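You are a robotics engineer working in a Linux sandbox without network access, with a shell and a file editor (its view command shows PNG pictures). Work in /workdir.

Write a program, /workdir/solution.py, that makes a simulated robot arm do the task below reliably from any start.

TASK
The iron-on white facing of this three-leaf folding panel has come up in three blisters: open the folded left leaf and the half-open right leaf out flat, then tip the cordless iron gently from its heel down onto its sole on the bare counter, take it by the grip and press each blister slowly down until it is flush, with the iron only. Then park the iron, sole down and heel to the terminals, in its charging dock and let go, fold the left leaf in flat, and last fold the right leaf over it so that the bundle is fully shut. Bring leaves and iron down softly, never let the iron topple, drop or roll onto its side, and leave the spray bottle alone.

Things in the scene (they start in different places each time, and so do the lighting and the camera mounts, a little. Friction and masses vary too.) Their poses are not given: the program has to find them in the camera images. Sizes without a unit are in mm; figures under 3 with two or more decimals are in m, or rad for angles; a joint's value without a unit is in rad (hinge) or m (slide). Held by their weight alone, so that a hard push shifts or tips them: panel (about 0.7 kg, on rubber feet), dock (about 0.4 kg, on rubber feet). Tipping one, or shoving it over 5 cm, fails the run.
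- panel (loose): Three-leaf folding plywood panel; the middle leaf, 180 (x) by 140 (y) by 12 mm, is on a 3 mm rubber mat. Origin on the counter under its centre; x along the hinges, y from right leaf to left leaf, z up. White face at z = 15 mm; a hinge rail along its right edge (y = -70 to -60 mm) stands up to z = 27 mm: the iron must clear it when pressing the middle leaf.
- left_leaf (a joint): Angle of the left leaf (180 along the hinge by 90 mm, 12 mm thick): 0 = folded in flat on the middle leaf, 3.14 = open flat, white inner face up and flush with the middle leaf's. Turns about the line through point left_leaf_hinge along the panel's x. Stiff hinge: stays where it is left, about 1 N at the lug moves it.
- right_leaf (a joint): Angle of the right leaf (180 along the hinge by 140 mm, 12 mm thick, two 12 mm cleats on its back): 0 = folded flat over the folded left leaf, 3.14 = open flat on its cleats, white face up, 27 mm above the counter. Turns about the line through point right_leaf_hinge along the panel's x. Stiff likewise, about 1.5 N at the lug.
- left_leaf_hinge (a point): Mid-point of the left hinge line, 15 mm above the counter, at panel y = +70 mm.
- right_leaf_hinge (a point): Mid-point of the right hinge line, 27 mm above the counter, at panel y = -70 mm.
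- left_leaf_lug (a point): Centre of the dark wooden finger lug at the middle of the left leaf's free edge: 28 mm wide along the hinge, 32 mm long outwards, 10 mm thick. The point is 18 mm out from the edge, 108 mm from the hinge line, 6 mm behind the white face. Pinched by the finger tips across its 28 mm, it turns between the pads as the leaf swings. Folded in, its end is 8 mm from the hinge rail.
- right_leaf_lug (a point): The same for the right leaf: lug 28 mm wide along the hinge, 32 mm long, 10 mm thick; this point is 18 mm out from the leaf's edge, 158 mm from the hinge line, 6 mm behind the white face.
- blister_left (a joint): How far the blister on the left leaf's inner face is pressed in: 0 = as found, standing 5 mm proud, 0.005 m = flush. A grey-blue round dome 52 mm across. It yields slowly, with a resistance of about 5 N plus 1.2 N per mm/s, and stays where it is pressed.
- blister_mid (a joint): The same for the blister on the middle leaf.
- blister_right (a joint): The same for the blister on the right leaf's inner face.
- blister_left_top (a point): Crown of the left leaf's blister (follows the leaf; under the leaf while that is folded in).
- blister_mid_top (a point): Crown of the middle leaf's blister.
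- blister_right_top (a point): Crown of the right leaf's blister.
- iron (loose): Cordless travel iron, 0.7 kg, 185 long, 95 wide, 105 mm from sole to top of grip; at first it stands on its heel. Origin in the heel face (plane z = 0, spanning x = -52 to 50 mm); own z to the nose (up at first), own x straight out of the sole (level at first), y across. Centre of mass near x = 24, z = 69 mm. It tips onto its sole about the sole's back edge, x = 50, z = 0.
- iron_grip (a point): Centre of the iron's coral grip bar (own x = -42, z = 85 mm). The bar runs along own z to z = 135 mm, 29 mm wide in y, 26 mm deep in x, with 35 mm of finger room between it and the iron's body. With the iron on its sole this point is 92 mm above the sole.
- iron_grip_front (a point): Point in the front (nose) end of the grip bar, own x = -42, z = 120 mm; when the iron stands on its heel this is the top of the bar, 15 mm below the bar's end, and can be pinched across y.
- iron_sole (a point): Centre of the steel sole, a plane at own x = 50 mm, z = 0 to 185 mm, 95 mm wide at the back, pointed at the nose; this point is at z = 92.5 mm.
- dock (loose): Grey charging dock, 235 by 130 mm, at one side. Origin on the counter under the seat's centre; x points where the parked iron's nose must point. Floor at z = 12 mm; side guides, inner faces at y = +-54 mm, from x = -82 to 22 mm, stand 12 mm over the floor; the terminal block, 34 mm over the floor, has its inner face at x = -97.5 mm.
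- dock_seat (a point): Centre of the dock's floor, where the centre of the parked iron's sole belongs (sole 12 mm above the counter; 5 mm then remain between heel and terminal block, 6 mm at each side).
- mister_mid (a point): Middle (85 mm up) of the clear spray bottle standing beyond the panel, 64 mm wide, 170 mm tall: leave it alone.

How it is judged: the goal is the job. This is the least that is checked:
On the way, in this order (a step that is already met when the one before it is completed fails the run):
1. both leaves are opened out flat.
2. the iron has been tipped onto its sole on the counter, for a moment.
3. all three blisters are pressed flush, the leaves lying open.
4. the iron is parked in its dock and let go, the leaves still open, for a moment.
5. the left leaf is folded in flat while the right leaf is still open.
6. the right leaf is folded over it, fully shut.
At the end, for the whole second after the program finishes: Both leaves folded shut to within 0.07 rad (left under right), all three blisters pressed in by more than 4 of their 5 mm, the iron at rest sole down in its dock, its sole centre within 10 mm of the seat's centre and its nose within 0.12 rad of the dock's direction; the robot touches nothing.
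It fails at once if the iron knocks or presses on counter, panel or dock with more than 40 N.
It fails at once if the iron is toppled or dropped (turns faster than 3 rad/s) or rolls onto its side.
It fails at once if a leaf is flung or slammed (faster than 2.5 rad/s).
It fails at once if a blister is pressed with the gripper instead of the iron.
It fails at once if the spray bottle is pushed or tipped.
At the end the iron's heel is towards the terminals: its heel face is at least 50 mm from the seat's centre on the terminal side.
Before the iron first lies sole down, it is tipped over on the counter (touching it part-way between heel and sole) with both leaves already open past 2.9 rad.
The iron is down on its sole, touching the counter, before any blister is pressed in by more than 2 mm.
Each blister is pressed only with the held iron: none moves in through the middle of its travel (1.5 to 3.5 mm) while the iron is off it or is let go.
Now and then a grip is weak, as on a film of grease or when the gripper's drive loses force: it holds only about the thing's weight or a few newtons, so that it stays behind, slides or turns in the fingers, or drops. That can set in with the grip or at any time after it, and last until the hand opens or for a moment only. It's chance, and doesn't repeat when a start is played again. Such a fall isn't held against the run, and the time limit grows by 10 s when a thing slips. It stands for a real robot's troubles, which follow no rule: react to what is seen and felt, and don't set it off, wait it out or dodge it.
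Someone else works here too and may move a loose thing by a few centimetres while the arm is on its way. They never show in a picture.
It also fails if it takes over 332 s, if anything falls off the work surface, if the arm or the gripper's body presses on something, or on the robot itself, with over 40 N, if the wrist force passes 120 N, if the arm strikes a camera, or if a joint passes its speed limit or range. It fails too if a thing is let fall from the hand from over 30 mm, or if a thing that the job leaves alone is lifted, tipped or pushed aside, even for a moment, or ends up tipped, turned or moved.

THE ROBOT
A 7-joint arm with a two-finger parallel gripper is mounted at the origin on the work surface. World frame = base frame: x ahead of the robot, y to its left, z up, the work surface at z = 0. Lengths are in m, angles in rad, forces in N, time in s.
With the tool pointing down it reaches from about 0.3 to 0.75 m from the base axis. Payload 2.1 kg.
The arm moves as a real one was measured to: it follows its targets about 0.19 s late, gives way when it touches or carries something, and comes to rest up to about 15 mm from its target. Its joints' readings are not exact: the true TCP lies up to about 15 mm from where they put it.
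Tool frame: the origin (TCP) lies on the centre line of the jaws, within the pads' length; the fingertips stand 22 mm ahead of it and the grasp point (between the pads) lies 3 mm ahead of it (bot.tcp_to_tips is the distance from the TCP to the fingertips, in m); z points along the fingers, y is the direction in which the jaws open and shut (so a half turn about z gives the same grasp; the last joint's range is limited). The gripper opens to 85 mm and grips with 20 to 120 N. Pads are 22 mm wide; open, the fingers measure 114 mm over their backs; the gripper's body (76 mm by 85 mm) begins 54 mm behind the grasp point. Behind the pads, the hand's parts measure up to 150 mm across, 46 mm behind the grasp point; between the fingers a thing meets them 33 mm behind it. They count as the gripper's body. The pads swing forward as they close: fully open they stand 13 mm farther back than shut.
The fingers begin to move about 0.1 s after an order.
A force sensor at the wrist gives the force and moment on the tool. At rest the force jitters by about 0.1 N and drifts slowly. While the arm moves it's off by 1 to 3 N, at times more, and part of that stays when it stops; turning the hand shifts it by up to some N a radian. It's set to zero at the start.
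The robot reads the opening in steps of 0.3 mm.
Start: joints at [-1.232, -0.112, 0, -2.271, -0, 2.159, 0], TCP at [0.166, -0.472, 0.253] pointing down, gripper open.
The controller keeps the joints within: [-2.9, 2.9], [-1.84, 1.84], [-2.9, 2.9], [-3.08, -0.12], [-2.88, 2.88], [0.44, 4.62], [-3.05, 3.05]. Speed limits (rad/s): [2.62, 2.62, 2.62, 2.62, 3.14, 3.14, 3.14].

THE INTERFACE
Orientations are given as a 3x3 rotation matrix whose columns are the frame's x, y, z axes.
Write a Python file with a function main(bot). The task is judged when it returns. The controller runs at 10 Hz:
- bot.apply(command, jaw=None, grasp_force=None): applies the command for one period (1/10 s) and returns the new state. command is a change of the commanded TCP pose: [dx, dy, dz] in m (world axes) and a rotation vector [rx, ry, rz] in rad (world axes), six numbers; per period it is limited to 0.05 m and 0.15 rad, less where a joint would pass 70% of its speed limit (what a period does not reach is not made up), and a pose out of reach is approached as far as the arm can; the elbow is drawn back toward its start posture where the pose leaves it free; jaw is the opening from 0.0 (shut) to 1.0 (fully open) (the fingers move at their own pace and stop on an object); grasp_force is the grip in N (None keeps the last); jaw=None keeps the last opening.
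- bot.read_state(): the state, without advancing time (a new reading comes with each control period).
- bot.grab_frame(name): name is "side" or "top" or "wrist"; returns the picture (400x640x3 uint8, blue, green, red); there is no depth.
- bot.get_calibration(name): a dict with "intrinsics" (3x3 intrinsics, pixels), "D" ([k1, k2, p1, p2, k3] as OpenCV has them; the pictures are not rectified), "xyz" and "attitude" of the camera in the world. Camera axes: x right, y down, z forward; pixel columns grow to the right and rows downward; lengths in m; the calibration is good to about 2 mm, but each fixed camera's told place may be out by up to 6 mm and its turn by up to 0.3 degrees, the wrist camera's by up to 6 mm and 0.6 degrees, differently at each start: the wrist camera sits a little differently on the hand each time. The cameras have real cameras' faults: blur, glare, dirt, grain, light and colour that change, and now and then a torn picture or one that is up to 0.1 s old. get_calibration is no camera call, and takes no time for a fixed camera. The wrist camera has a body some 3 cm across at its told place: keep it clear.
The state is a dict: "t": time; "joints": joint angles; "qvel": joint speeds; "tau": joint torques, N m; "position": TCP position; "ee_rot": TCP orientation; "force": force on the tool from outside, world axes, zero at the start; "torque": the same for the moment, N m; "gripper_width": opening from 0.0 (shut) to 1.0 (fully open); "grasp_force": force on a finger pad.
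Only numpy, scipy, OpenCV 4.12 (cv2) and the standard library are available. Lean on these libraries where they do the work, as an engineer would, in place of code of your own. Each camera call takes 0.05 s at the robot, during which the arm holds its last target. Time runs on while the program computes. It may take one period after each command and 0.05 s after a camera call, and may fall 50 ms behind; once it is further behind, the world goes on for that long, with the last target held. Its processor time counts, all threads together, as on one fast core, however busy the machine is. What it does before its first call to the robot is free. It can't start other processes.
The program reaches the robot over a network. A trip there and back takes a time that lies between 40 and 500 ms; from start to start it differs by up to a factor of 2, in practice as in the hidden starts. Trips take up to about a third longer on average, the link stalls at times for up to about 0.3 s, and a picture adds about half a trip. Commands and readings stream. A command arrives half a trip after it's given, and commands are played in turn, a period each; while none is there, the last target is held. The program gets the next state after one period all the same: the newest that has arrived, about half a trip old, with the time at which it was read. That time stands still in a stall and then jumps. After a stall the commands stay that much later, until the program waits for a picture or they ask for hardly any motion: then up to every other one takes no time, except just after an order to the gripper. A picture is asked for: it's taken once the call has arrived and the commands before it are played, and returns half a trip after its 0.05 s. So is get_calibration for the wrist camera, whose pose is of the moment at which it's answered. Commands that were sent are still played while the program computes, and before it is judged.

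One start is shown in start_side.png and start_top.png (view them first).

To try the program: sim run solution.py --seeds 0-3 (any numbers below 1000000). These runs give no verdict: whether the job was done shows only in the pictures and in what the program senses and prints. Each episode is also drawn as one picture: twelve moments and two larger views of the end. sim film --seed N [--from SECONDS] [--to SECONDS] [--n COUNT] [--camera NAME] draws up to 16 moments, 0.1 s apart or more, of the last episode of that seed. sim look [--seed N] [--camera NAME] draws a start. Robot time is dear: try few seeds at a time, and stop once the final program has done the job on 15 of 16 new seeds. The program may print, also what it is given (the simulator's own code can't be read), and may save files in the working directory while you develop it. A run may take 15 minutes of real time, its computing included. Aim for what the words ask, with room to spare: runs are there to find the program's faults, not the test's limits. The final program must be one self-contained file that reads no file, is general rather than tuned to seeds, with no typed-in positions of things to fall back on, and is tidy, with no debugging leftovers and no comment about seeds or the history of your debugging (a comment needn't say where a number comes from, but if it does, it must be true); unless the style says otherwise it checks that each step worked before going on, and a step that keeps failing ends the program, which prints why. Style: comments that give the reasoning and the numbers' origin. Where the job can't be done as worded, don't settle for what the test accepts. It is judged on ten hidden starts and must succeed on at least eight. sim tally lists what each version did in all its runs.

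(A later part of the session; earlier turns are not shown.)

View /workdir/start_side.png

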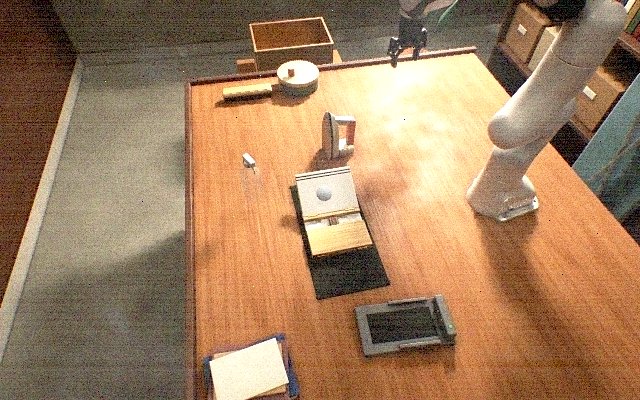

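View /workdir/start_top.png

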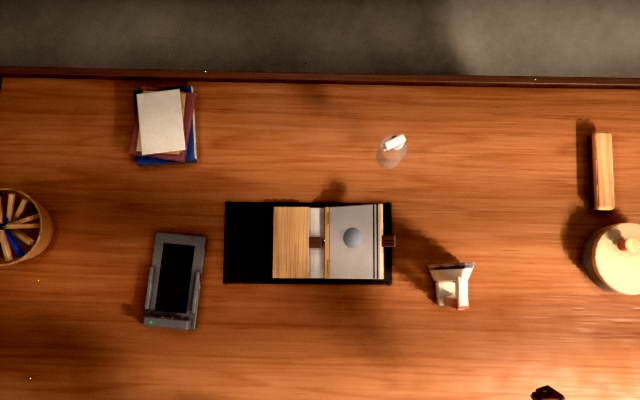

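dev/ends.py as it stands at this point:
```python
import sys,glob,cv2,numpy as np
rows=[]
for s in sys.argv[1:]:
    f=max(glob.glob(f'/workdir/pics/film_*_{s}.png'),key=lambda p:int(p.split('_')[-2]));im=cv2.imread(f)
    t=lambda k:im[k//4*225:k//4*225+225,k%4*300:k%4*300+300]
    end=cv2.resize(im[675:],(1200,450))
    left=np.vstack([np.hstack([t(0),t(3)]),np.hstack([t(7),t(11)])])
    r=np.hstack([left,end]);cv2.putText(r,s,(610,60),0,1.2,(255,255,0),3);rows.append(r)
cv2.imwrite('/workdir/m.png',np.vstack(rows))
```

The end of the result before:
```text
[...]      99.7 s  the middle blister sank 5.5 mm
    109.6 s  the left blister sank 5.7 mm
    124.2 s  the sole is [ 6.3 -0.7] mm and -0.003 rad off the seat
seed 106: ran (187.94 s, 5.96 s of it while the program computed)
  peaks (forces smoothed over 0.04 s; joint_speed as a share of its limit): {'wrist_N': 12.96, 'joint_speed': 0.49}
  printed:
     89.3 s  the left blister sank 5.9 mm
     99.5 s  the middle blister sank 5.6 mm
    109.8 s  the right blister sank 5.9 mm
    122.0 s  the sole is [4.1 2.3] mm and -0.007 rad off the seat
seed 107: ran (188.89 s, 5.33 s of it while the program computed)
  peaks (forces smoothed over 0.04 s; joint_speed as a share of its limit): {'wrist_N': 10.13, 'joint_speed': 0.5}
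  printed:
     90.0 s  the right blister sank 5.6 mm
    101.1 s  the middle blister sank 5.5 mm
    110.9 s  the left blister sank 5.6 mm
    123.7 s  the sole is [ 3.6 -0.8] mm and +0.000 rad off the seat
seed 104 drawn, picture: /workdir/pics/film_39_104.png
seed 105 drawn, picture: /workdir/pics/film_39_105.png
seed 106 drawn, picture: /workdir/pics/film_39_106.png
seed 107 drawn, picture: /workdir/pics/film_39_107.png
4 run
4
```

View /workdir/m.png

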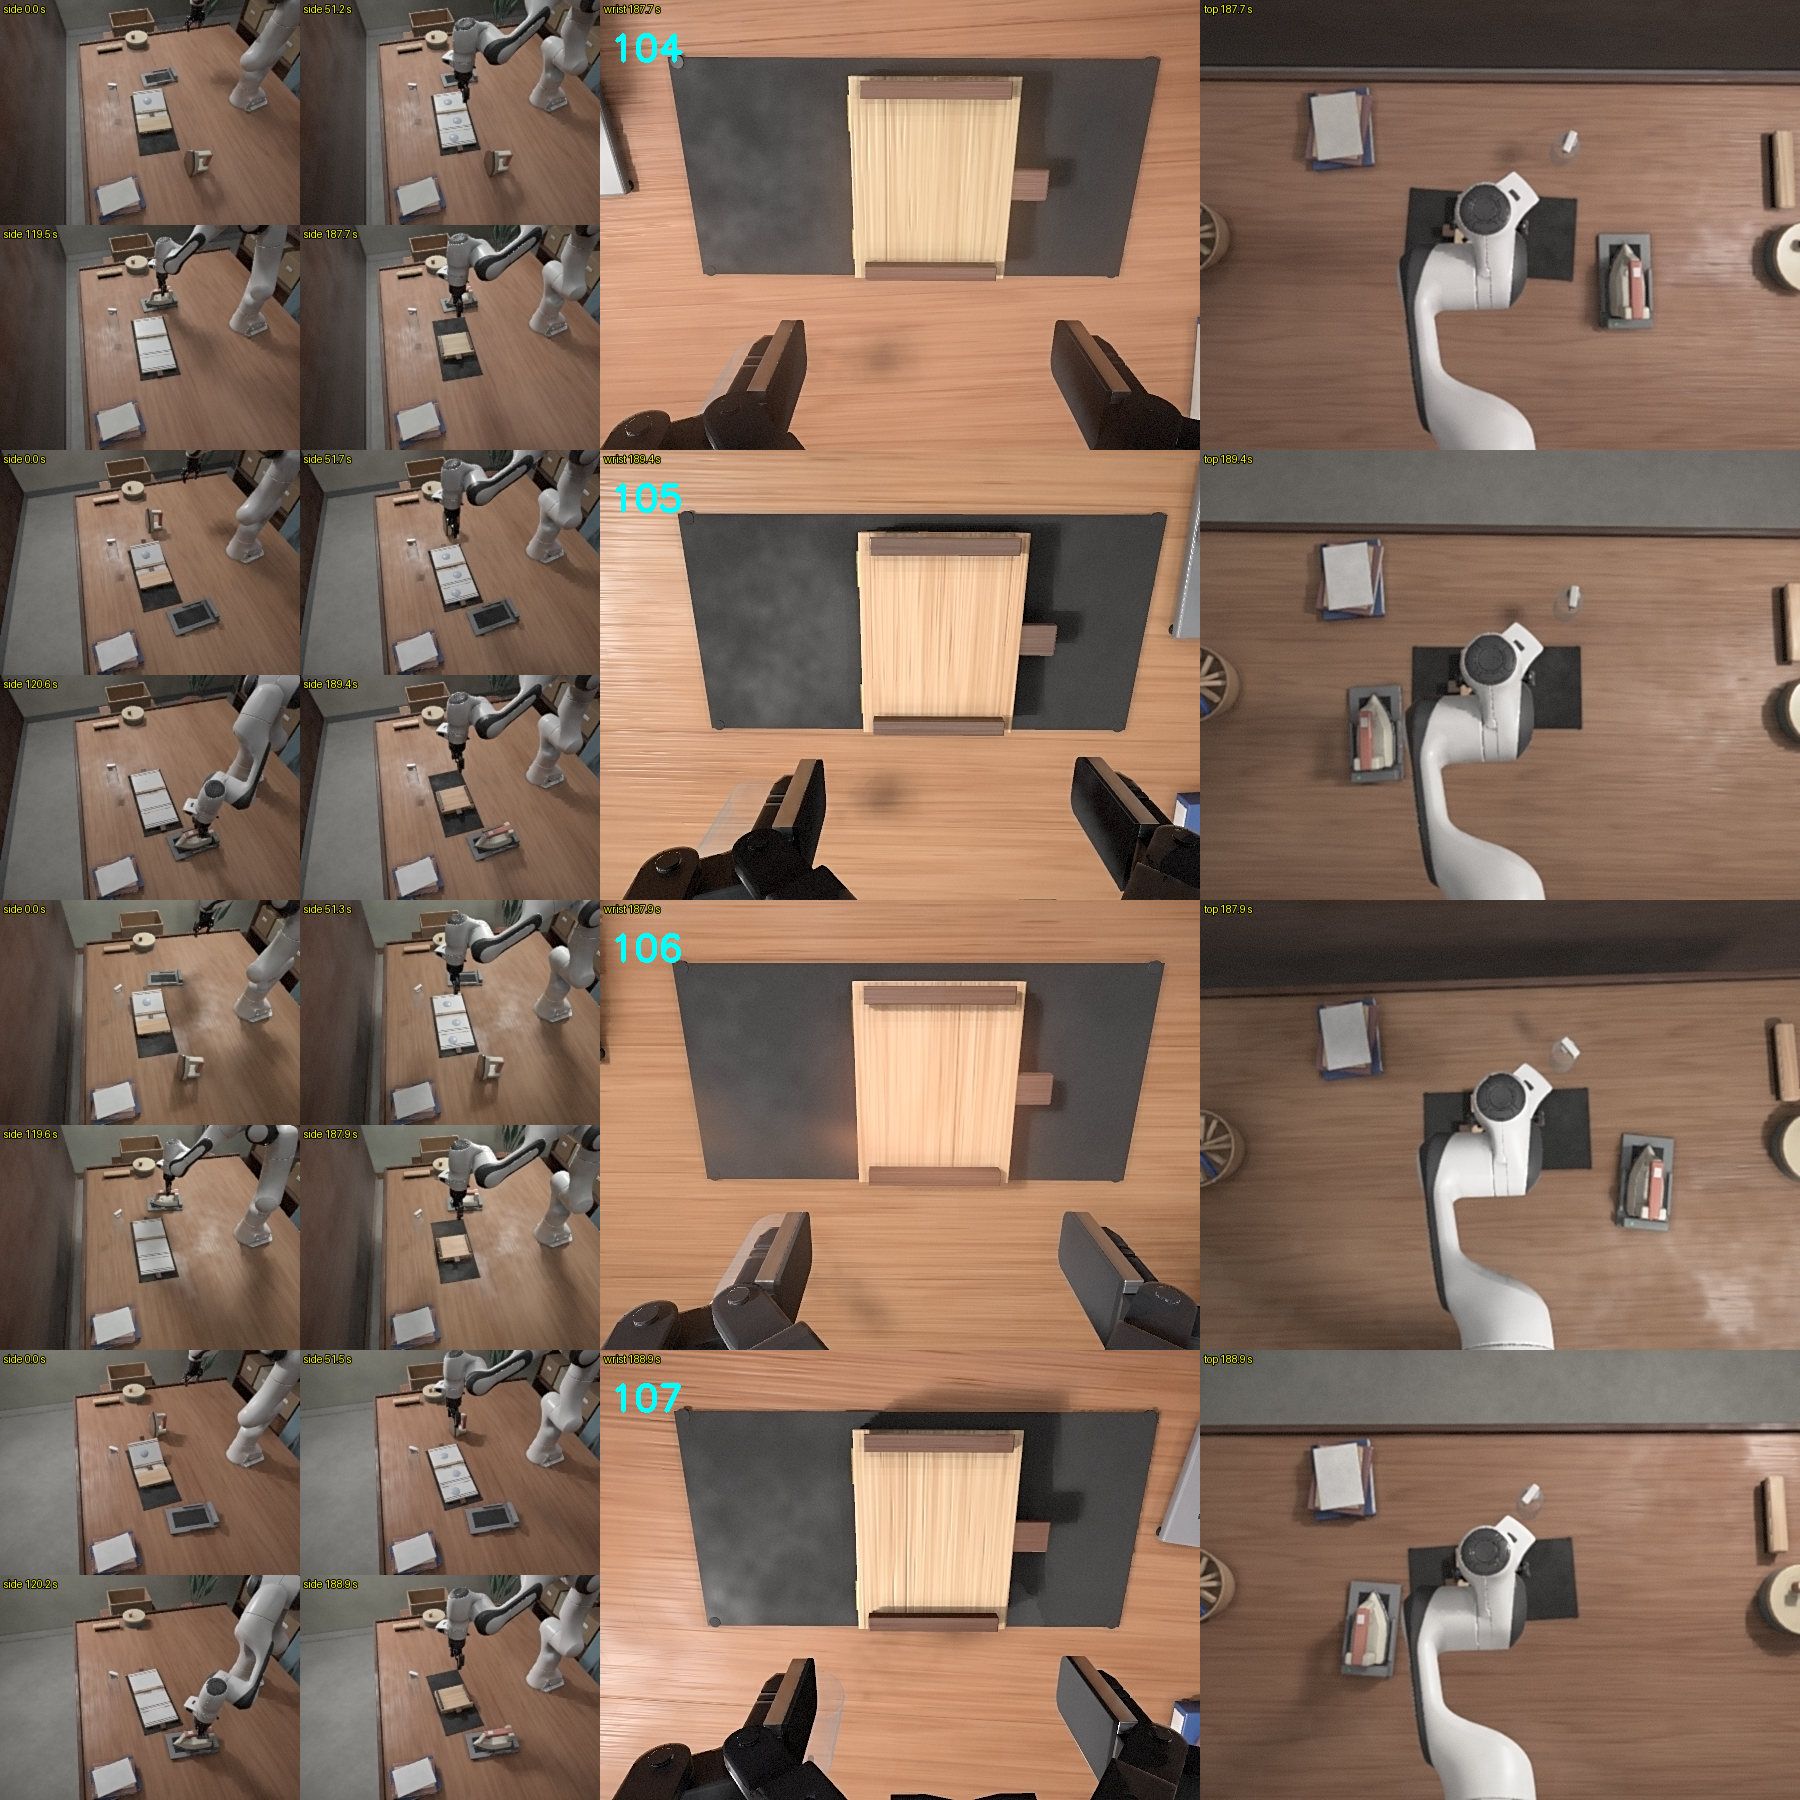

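```bash
cd /workdir && sim film --seed 105 --from 127 --to 127.6 --n 2 --camera wrist; cp $(ls -t pics/part_*_105.png | head -1) p105.png; sim run solution.py --seeds 108-111 > data/final_108.txt; grep -v ": done" data/final_108.txt; grep -c "check the bundle: done" data/final_108.txt; python3 dev/ends.py 108 109 110 111
```

View /workdir/p105.png

View /workdir/m.png

```text
picture: /workdir/pics/part_5_105.png
seed 108: ran (191.32 s, 5.77 s of it while the program computed)
  peaks (forces smoothed over 0.04 s; joint_speed as a share of its limit): {'wrist_N': 9.96, 'joint_speed': 0.5}; upsets: ['iron was moved 27 mm at 10.5 s']
  printed:
     89.4 s  the right blister sank 5.6 mm
    100.6 s  the middle blister sank 5.5 mm
    110.4 s  the left blister sank 5.7 mm
    125.8 s  the sole is [ 2.8 -1. ] mm and -0.007 rad off the seat
seed 109: ran (201.45 s, 5.66 s of it while the program computed)
  peaks (forces smoothed over 0.04 s; joint_speed as a share of its limit): {'wrist_N': 10.16, 'joint_speed': 0.55}
  printed:
     79.0 s  press the left blister: the grip on the iron gave way
    101.8 s  the left blister sank 5.8 mm
    113.3 s  the middle blister sank 5.6 mm
    123.1 s  the right blister sank 5.3 mm
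    135.4 s  the sole is [2.8 2.4] mm and -0.010 rad off the seat
seed 110: ran (187.57 s, 5.97 s of it while the program computed)
  peaks (forces smoothed over 0.04 s; joint_speed as a share of its limit): {'wrist_N': 13.6, 'joint_speed': 0.58}
  printed:
     89.3 s  the left blister sank 5.7 mm
    100.2 s  the middle blister sank 5.8 mm
    110.1 s  the right blister sank 5.9 mm
    122.4 s  the sole is [4.4 2.2] mm and -0.001 rad off the seat
seed 111: ran (189.27 s, 5.79 s of it while the program computed)
  peaks (forces smoothed over 0.04 s; joint_speed as a share of its limit): {'wrist_N': 12.94, 'joint_speed': 0.68}
  printed:
     88.4 s  the left blister sank 5.7 mm
    100.0 s  the middle blister sank 5.7 mm
    111.0 s  the right blister sank 5.8 mm
    123.1 s  the sole is [1.6 0.1] mm and -0.005 rad off the seat
seed 108 drawn, picture: /workdir/pics/film_43_108.png
seed 109 drawn, picture: /workdir/pics/film_43_109.png
seed 110 drawn, picture: /workdir/pics/film_43_110.png
seed 111 drawn, picture: /workdir/pics/film_43_111.png
4 run
4
```

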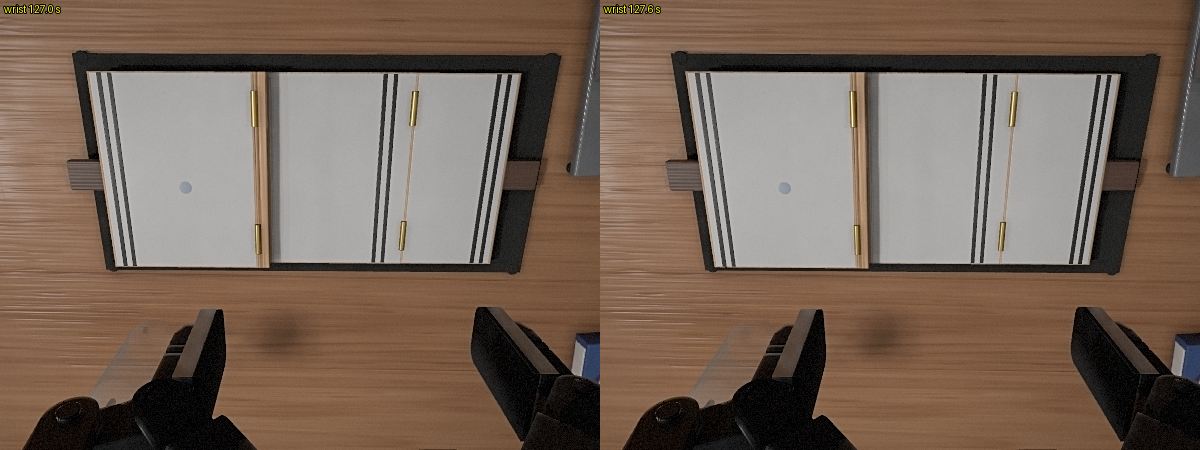

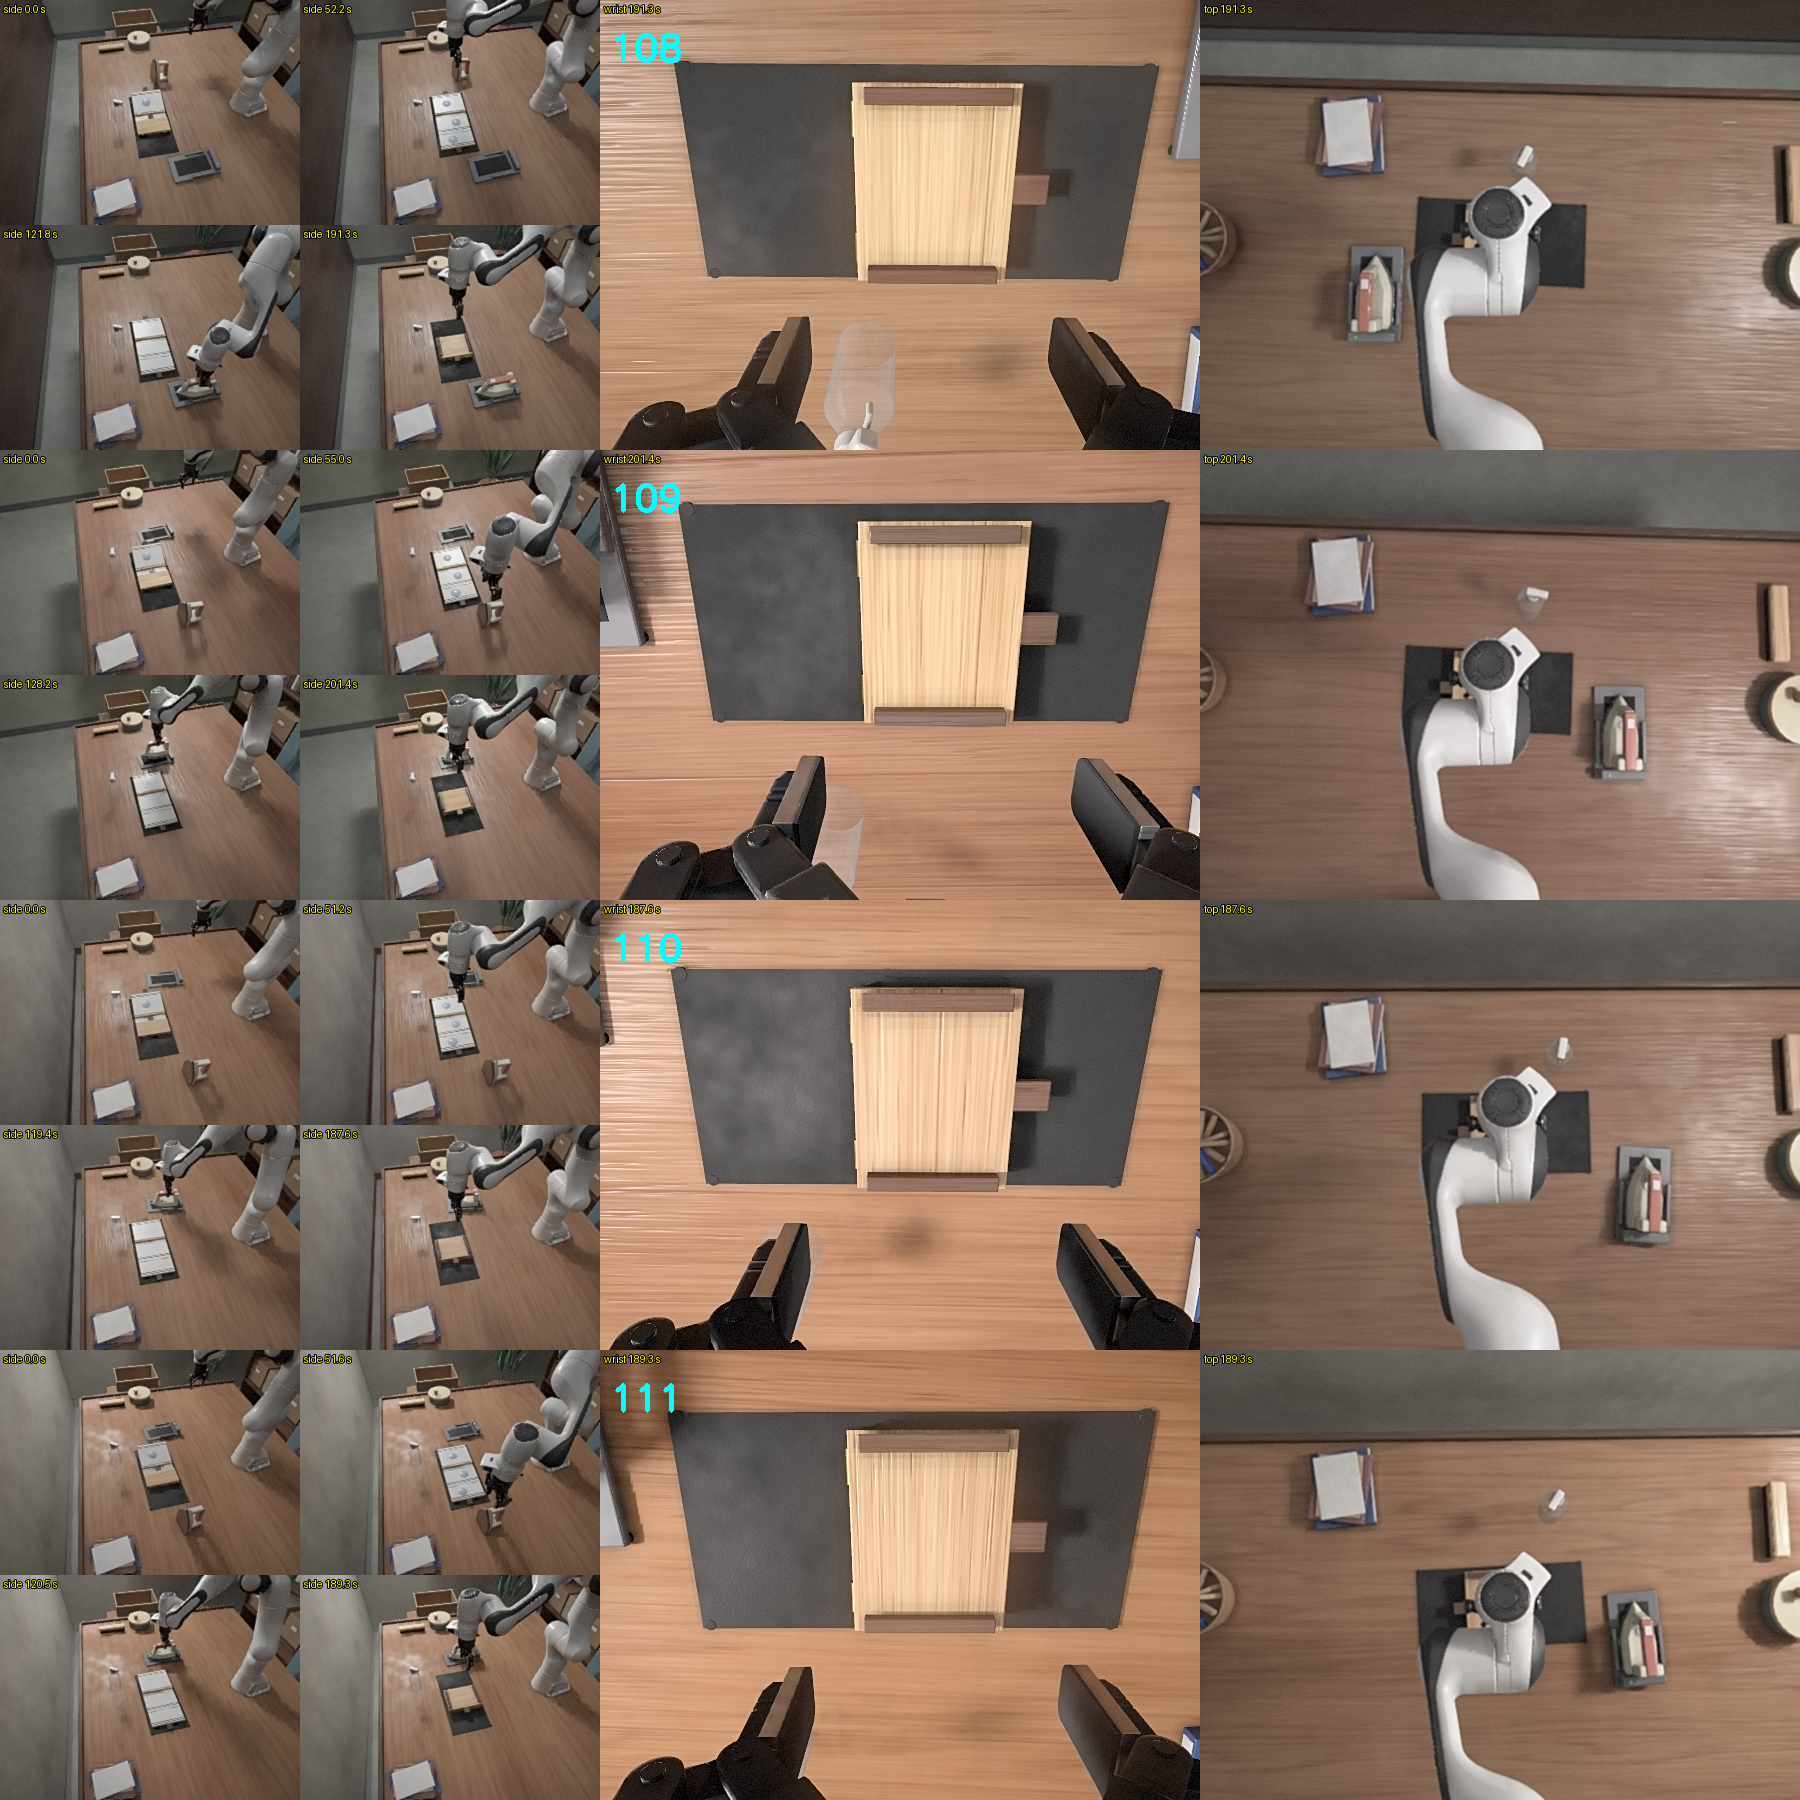

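```bash
cd /workdir && sim film --seed 109 --from 77 --to 92 --n 16 --camera wrist; cp $(ls -t pics/part_*_109.png | head -1) p105.png; sim run solution.py --seeds 112-115 > data/final_112.txt; grep -v ": done" data/final_112.txt; grep -c "check the bundle: done" data/final_112.txt; python3 dev/ends.py 112 113 114 115; sim tally | tail -8
```

View /workdir/p105.png

View /workdir/m.png

```text
picture: /workdir/pics/part_6_109.png
seed 112: ran (188.6 s, 5.69 s of it while the program computed)
  peaks (forces smoothed over 0.04 s; joint_speed as a share of its limit): {'wrist_N': 11.98, 'joint_speed': 0.6}
  printed:
     88.1 s  the left blister sank 5.6 mm
     98.4 s  the middle blister sank 5.5 mm
    109.4 s  the right blister sank 5.7 mm
    121.7 s  the sole is [3.4 0.3] mm and -0.005 rad off the seat
seed 113: ran (189.61 s, 5.68 s of it while the program computed)
  peaks (forces smoothed over 0.04 s; joint_speed as a share of its limit): {'wrist_N': 10.33, 'joint_speed': 0.58}
  printed:
     91.0 s  the right blister sank 5.7 mm
    102.0 s  the middle blister sank 5.5 mm
    111.8 s  the left blister sank 5.7 mm
    125.4 s  the sole is [ 3.1 -2.2] mm and -0.013 rad off the seat
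seed 114: ran (181.31 s, 5.78 s of it while the program computed)
  peaks (forces smoothed over 0.04 s; joint_speed as a share of its limit): {'wrist_N': 12.17, 'joint_speed': 0.53}
  printed:
     84.9 s  the left blister sank 5.8 mm
     95.3 s  the middle blister sank 5.7 mm
    105.2 s  the right blister sank 5.8 mm
    117.6 s  the sole is [ 2.2 -0.5] mm and -0.001 rad off the seat
seed 115: ran (189.61 s, 5.78 s of it while the program computed)
  peaks (forces smoothed over 0.04 s; joint_speed as a share of its limit): {'wrist_N': 10.98, 'joint_speed': 0.53}
  printed:
     89.7 s  the right blister sank 5.7 mm
     99.8 s  the middle blister sank 5.4 mm
    110.1 s  the left blister sank 5.5 mm
    123.1 s  the sole is [ 0.1 -2.2] mm and -0.007 rad off the seat
seed 112 drawn, picture: /workdir/pics/film_47_112.png
seed 113 drawn, picture: /workdir/pics/film_47_113.png
seed 114 drawn, picture: /workdir/pics/film_47_114.png
seed 115 drawn, picture: /workdir/pics/film_47_115.png
4 run
4
version 10, dev/run.py: 3 runs, on seeds 1,7-8; peak wrist force 12 N, highest fall 0 mm, largest shift of a thing to be left alone 0 mm
version 11, dev/run_c.py: 2 runs, on seeds 1,8; peak wrist force 9 N, highest fall 0 mm, largest shift of a thing to be left alone 0 mm
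version 12, dev/run_b.py: 2 runs, on seeds 10-11; peak wrist force 12 N, highest fall 27 mm, largest shift of a thing to be left alone 0 mm
version 13, dev/run_c.py: 2 runs, on seeds 2,14; peak wrist force 13 N, highest fall 0 mm, largest shift of a thing to be left alone 0 mm
version 14, dev/run_b.py: 2 runs, on seeds 0,10; peak wrist force 11 N, highest fall 31 mm, largest shift of a thing to be left alone 0 mm
version 15, dev/run.py: 4 runs, on seeds 0,3,12-13; peak wrist force 13 N, highest fall 0 mm, largest shift of a thing to be left alone 0 mm
version 16, solution.py: 4 runs, on seeds 100-103; peak wrist force 13 N, highest fall 0 mm, largest shift of a thing to be left alone 0 mm
version 17, solution.py as it stands: 12 runs, on seeds 104-115; peak wrist force 14 N, highest fall 0 mm, largest shift of a thing to be left alone 0 mm
```

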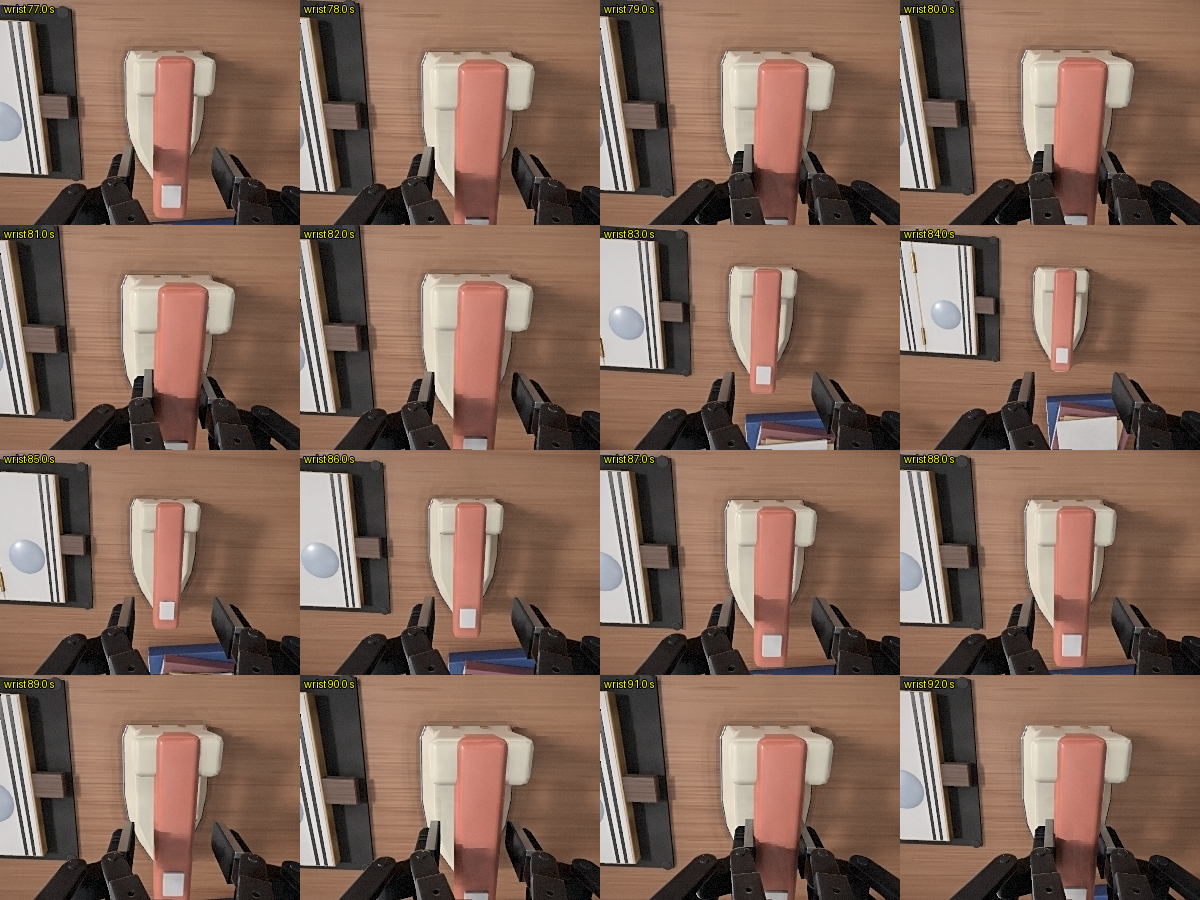

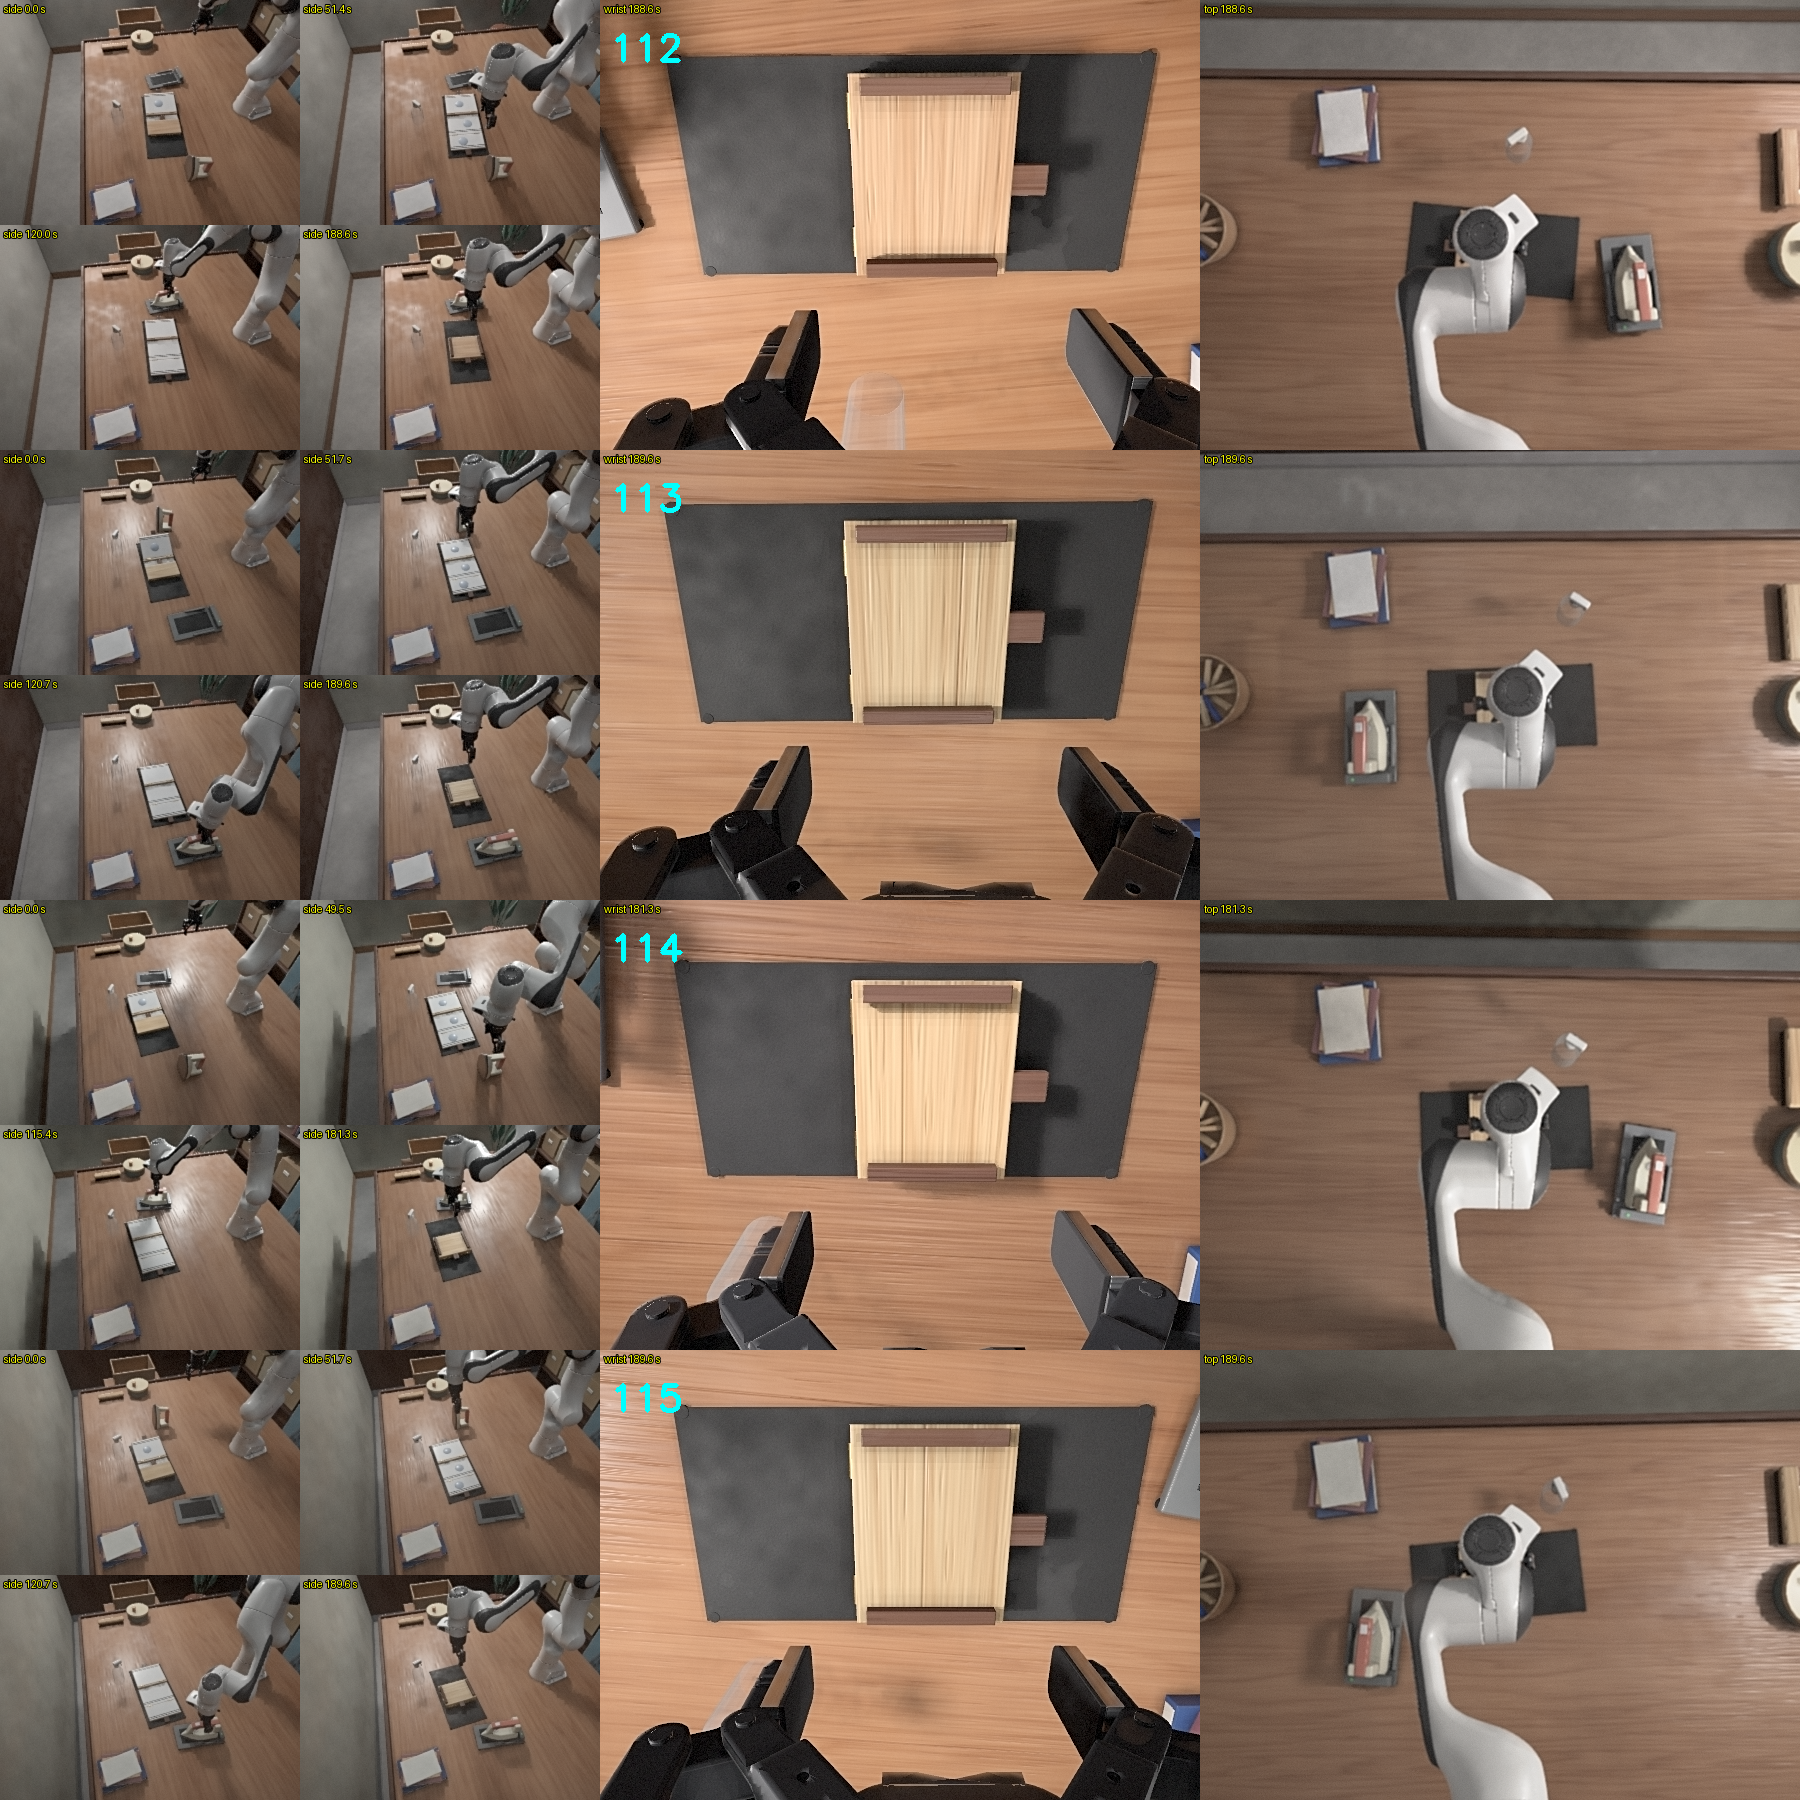

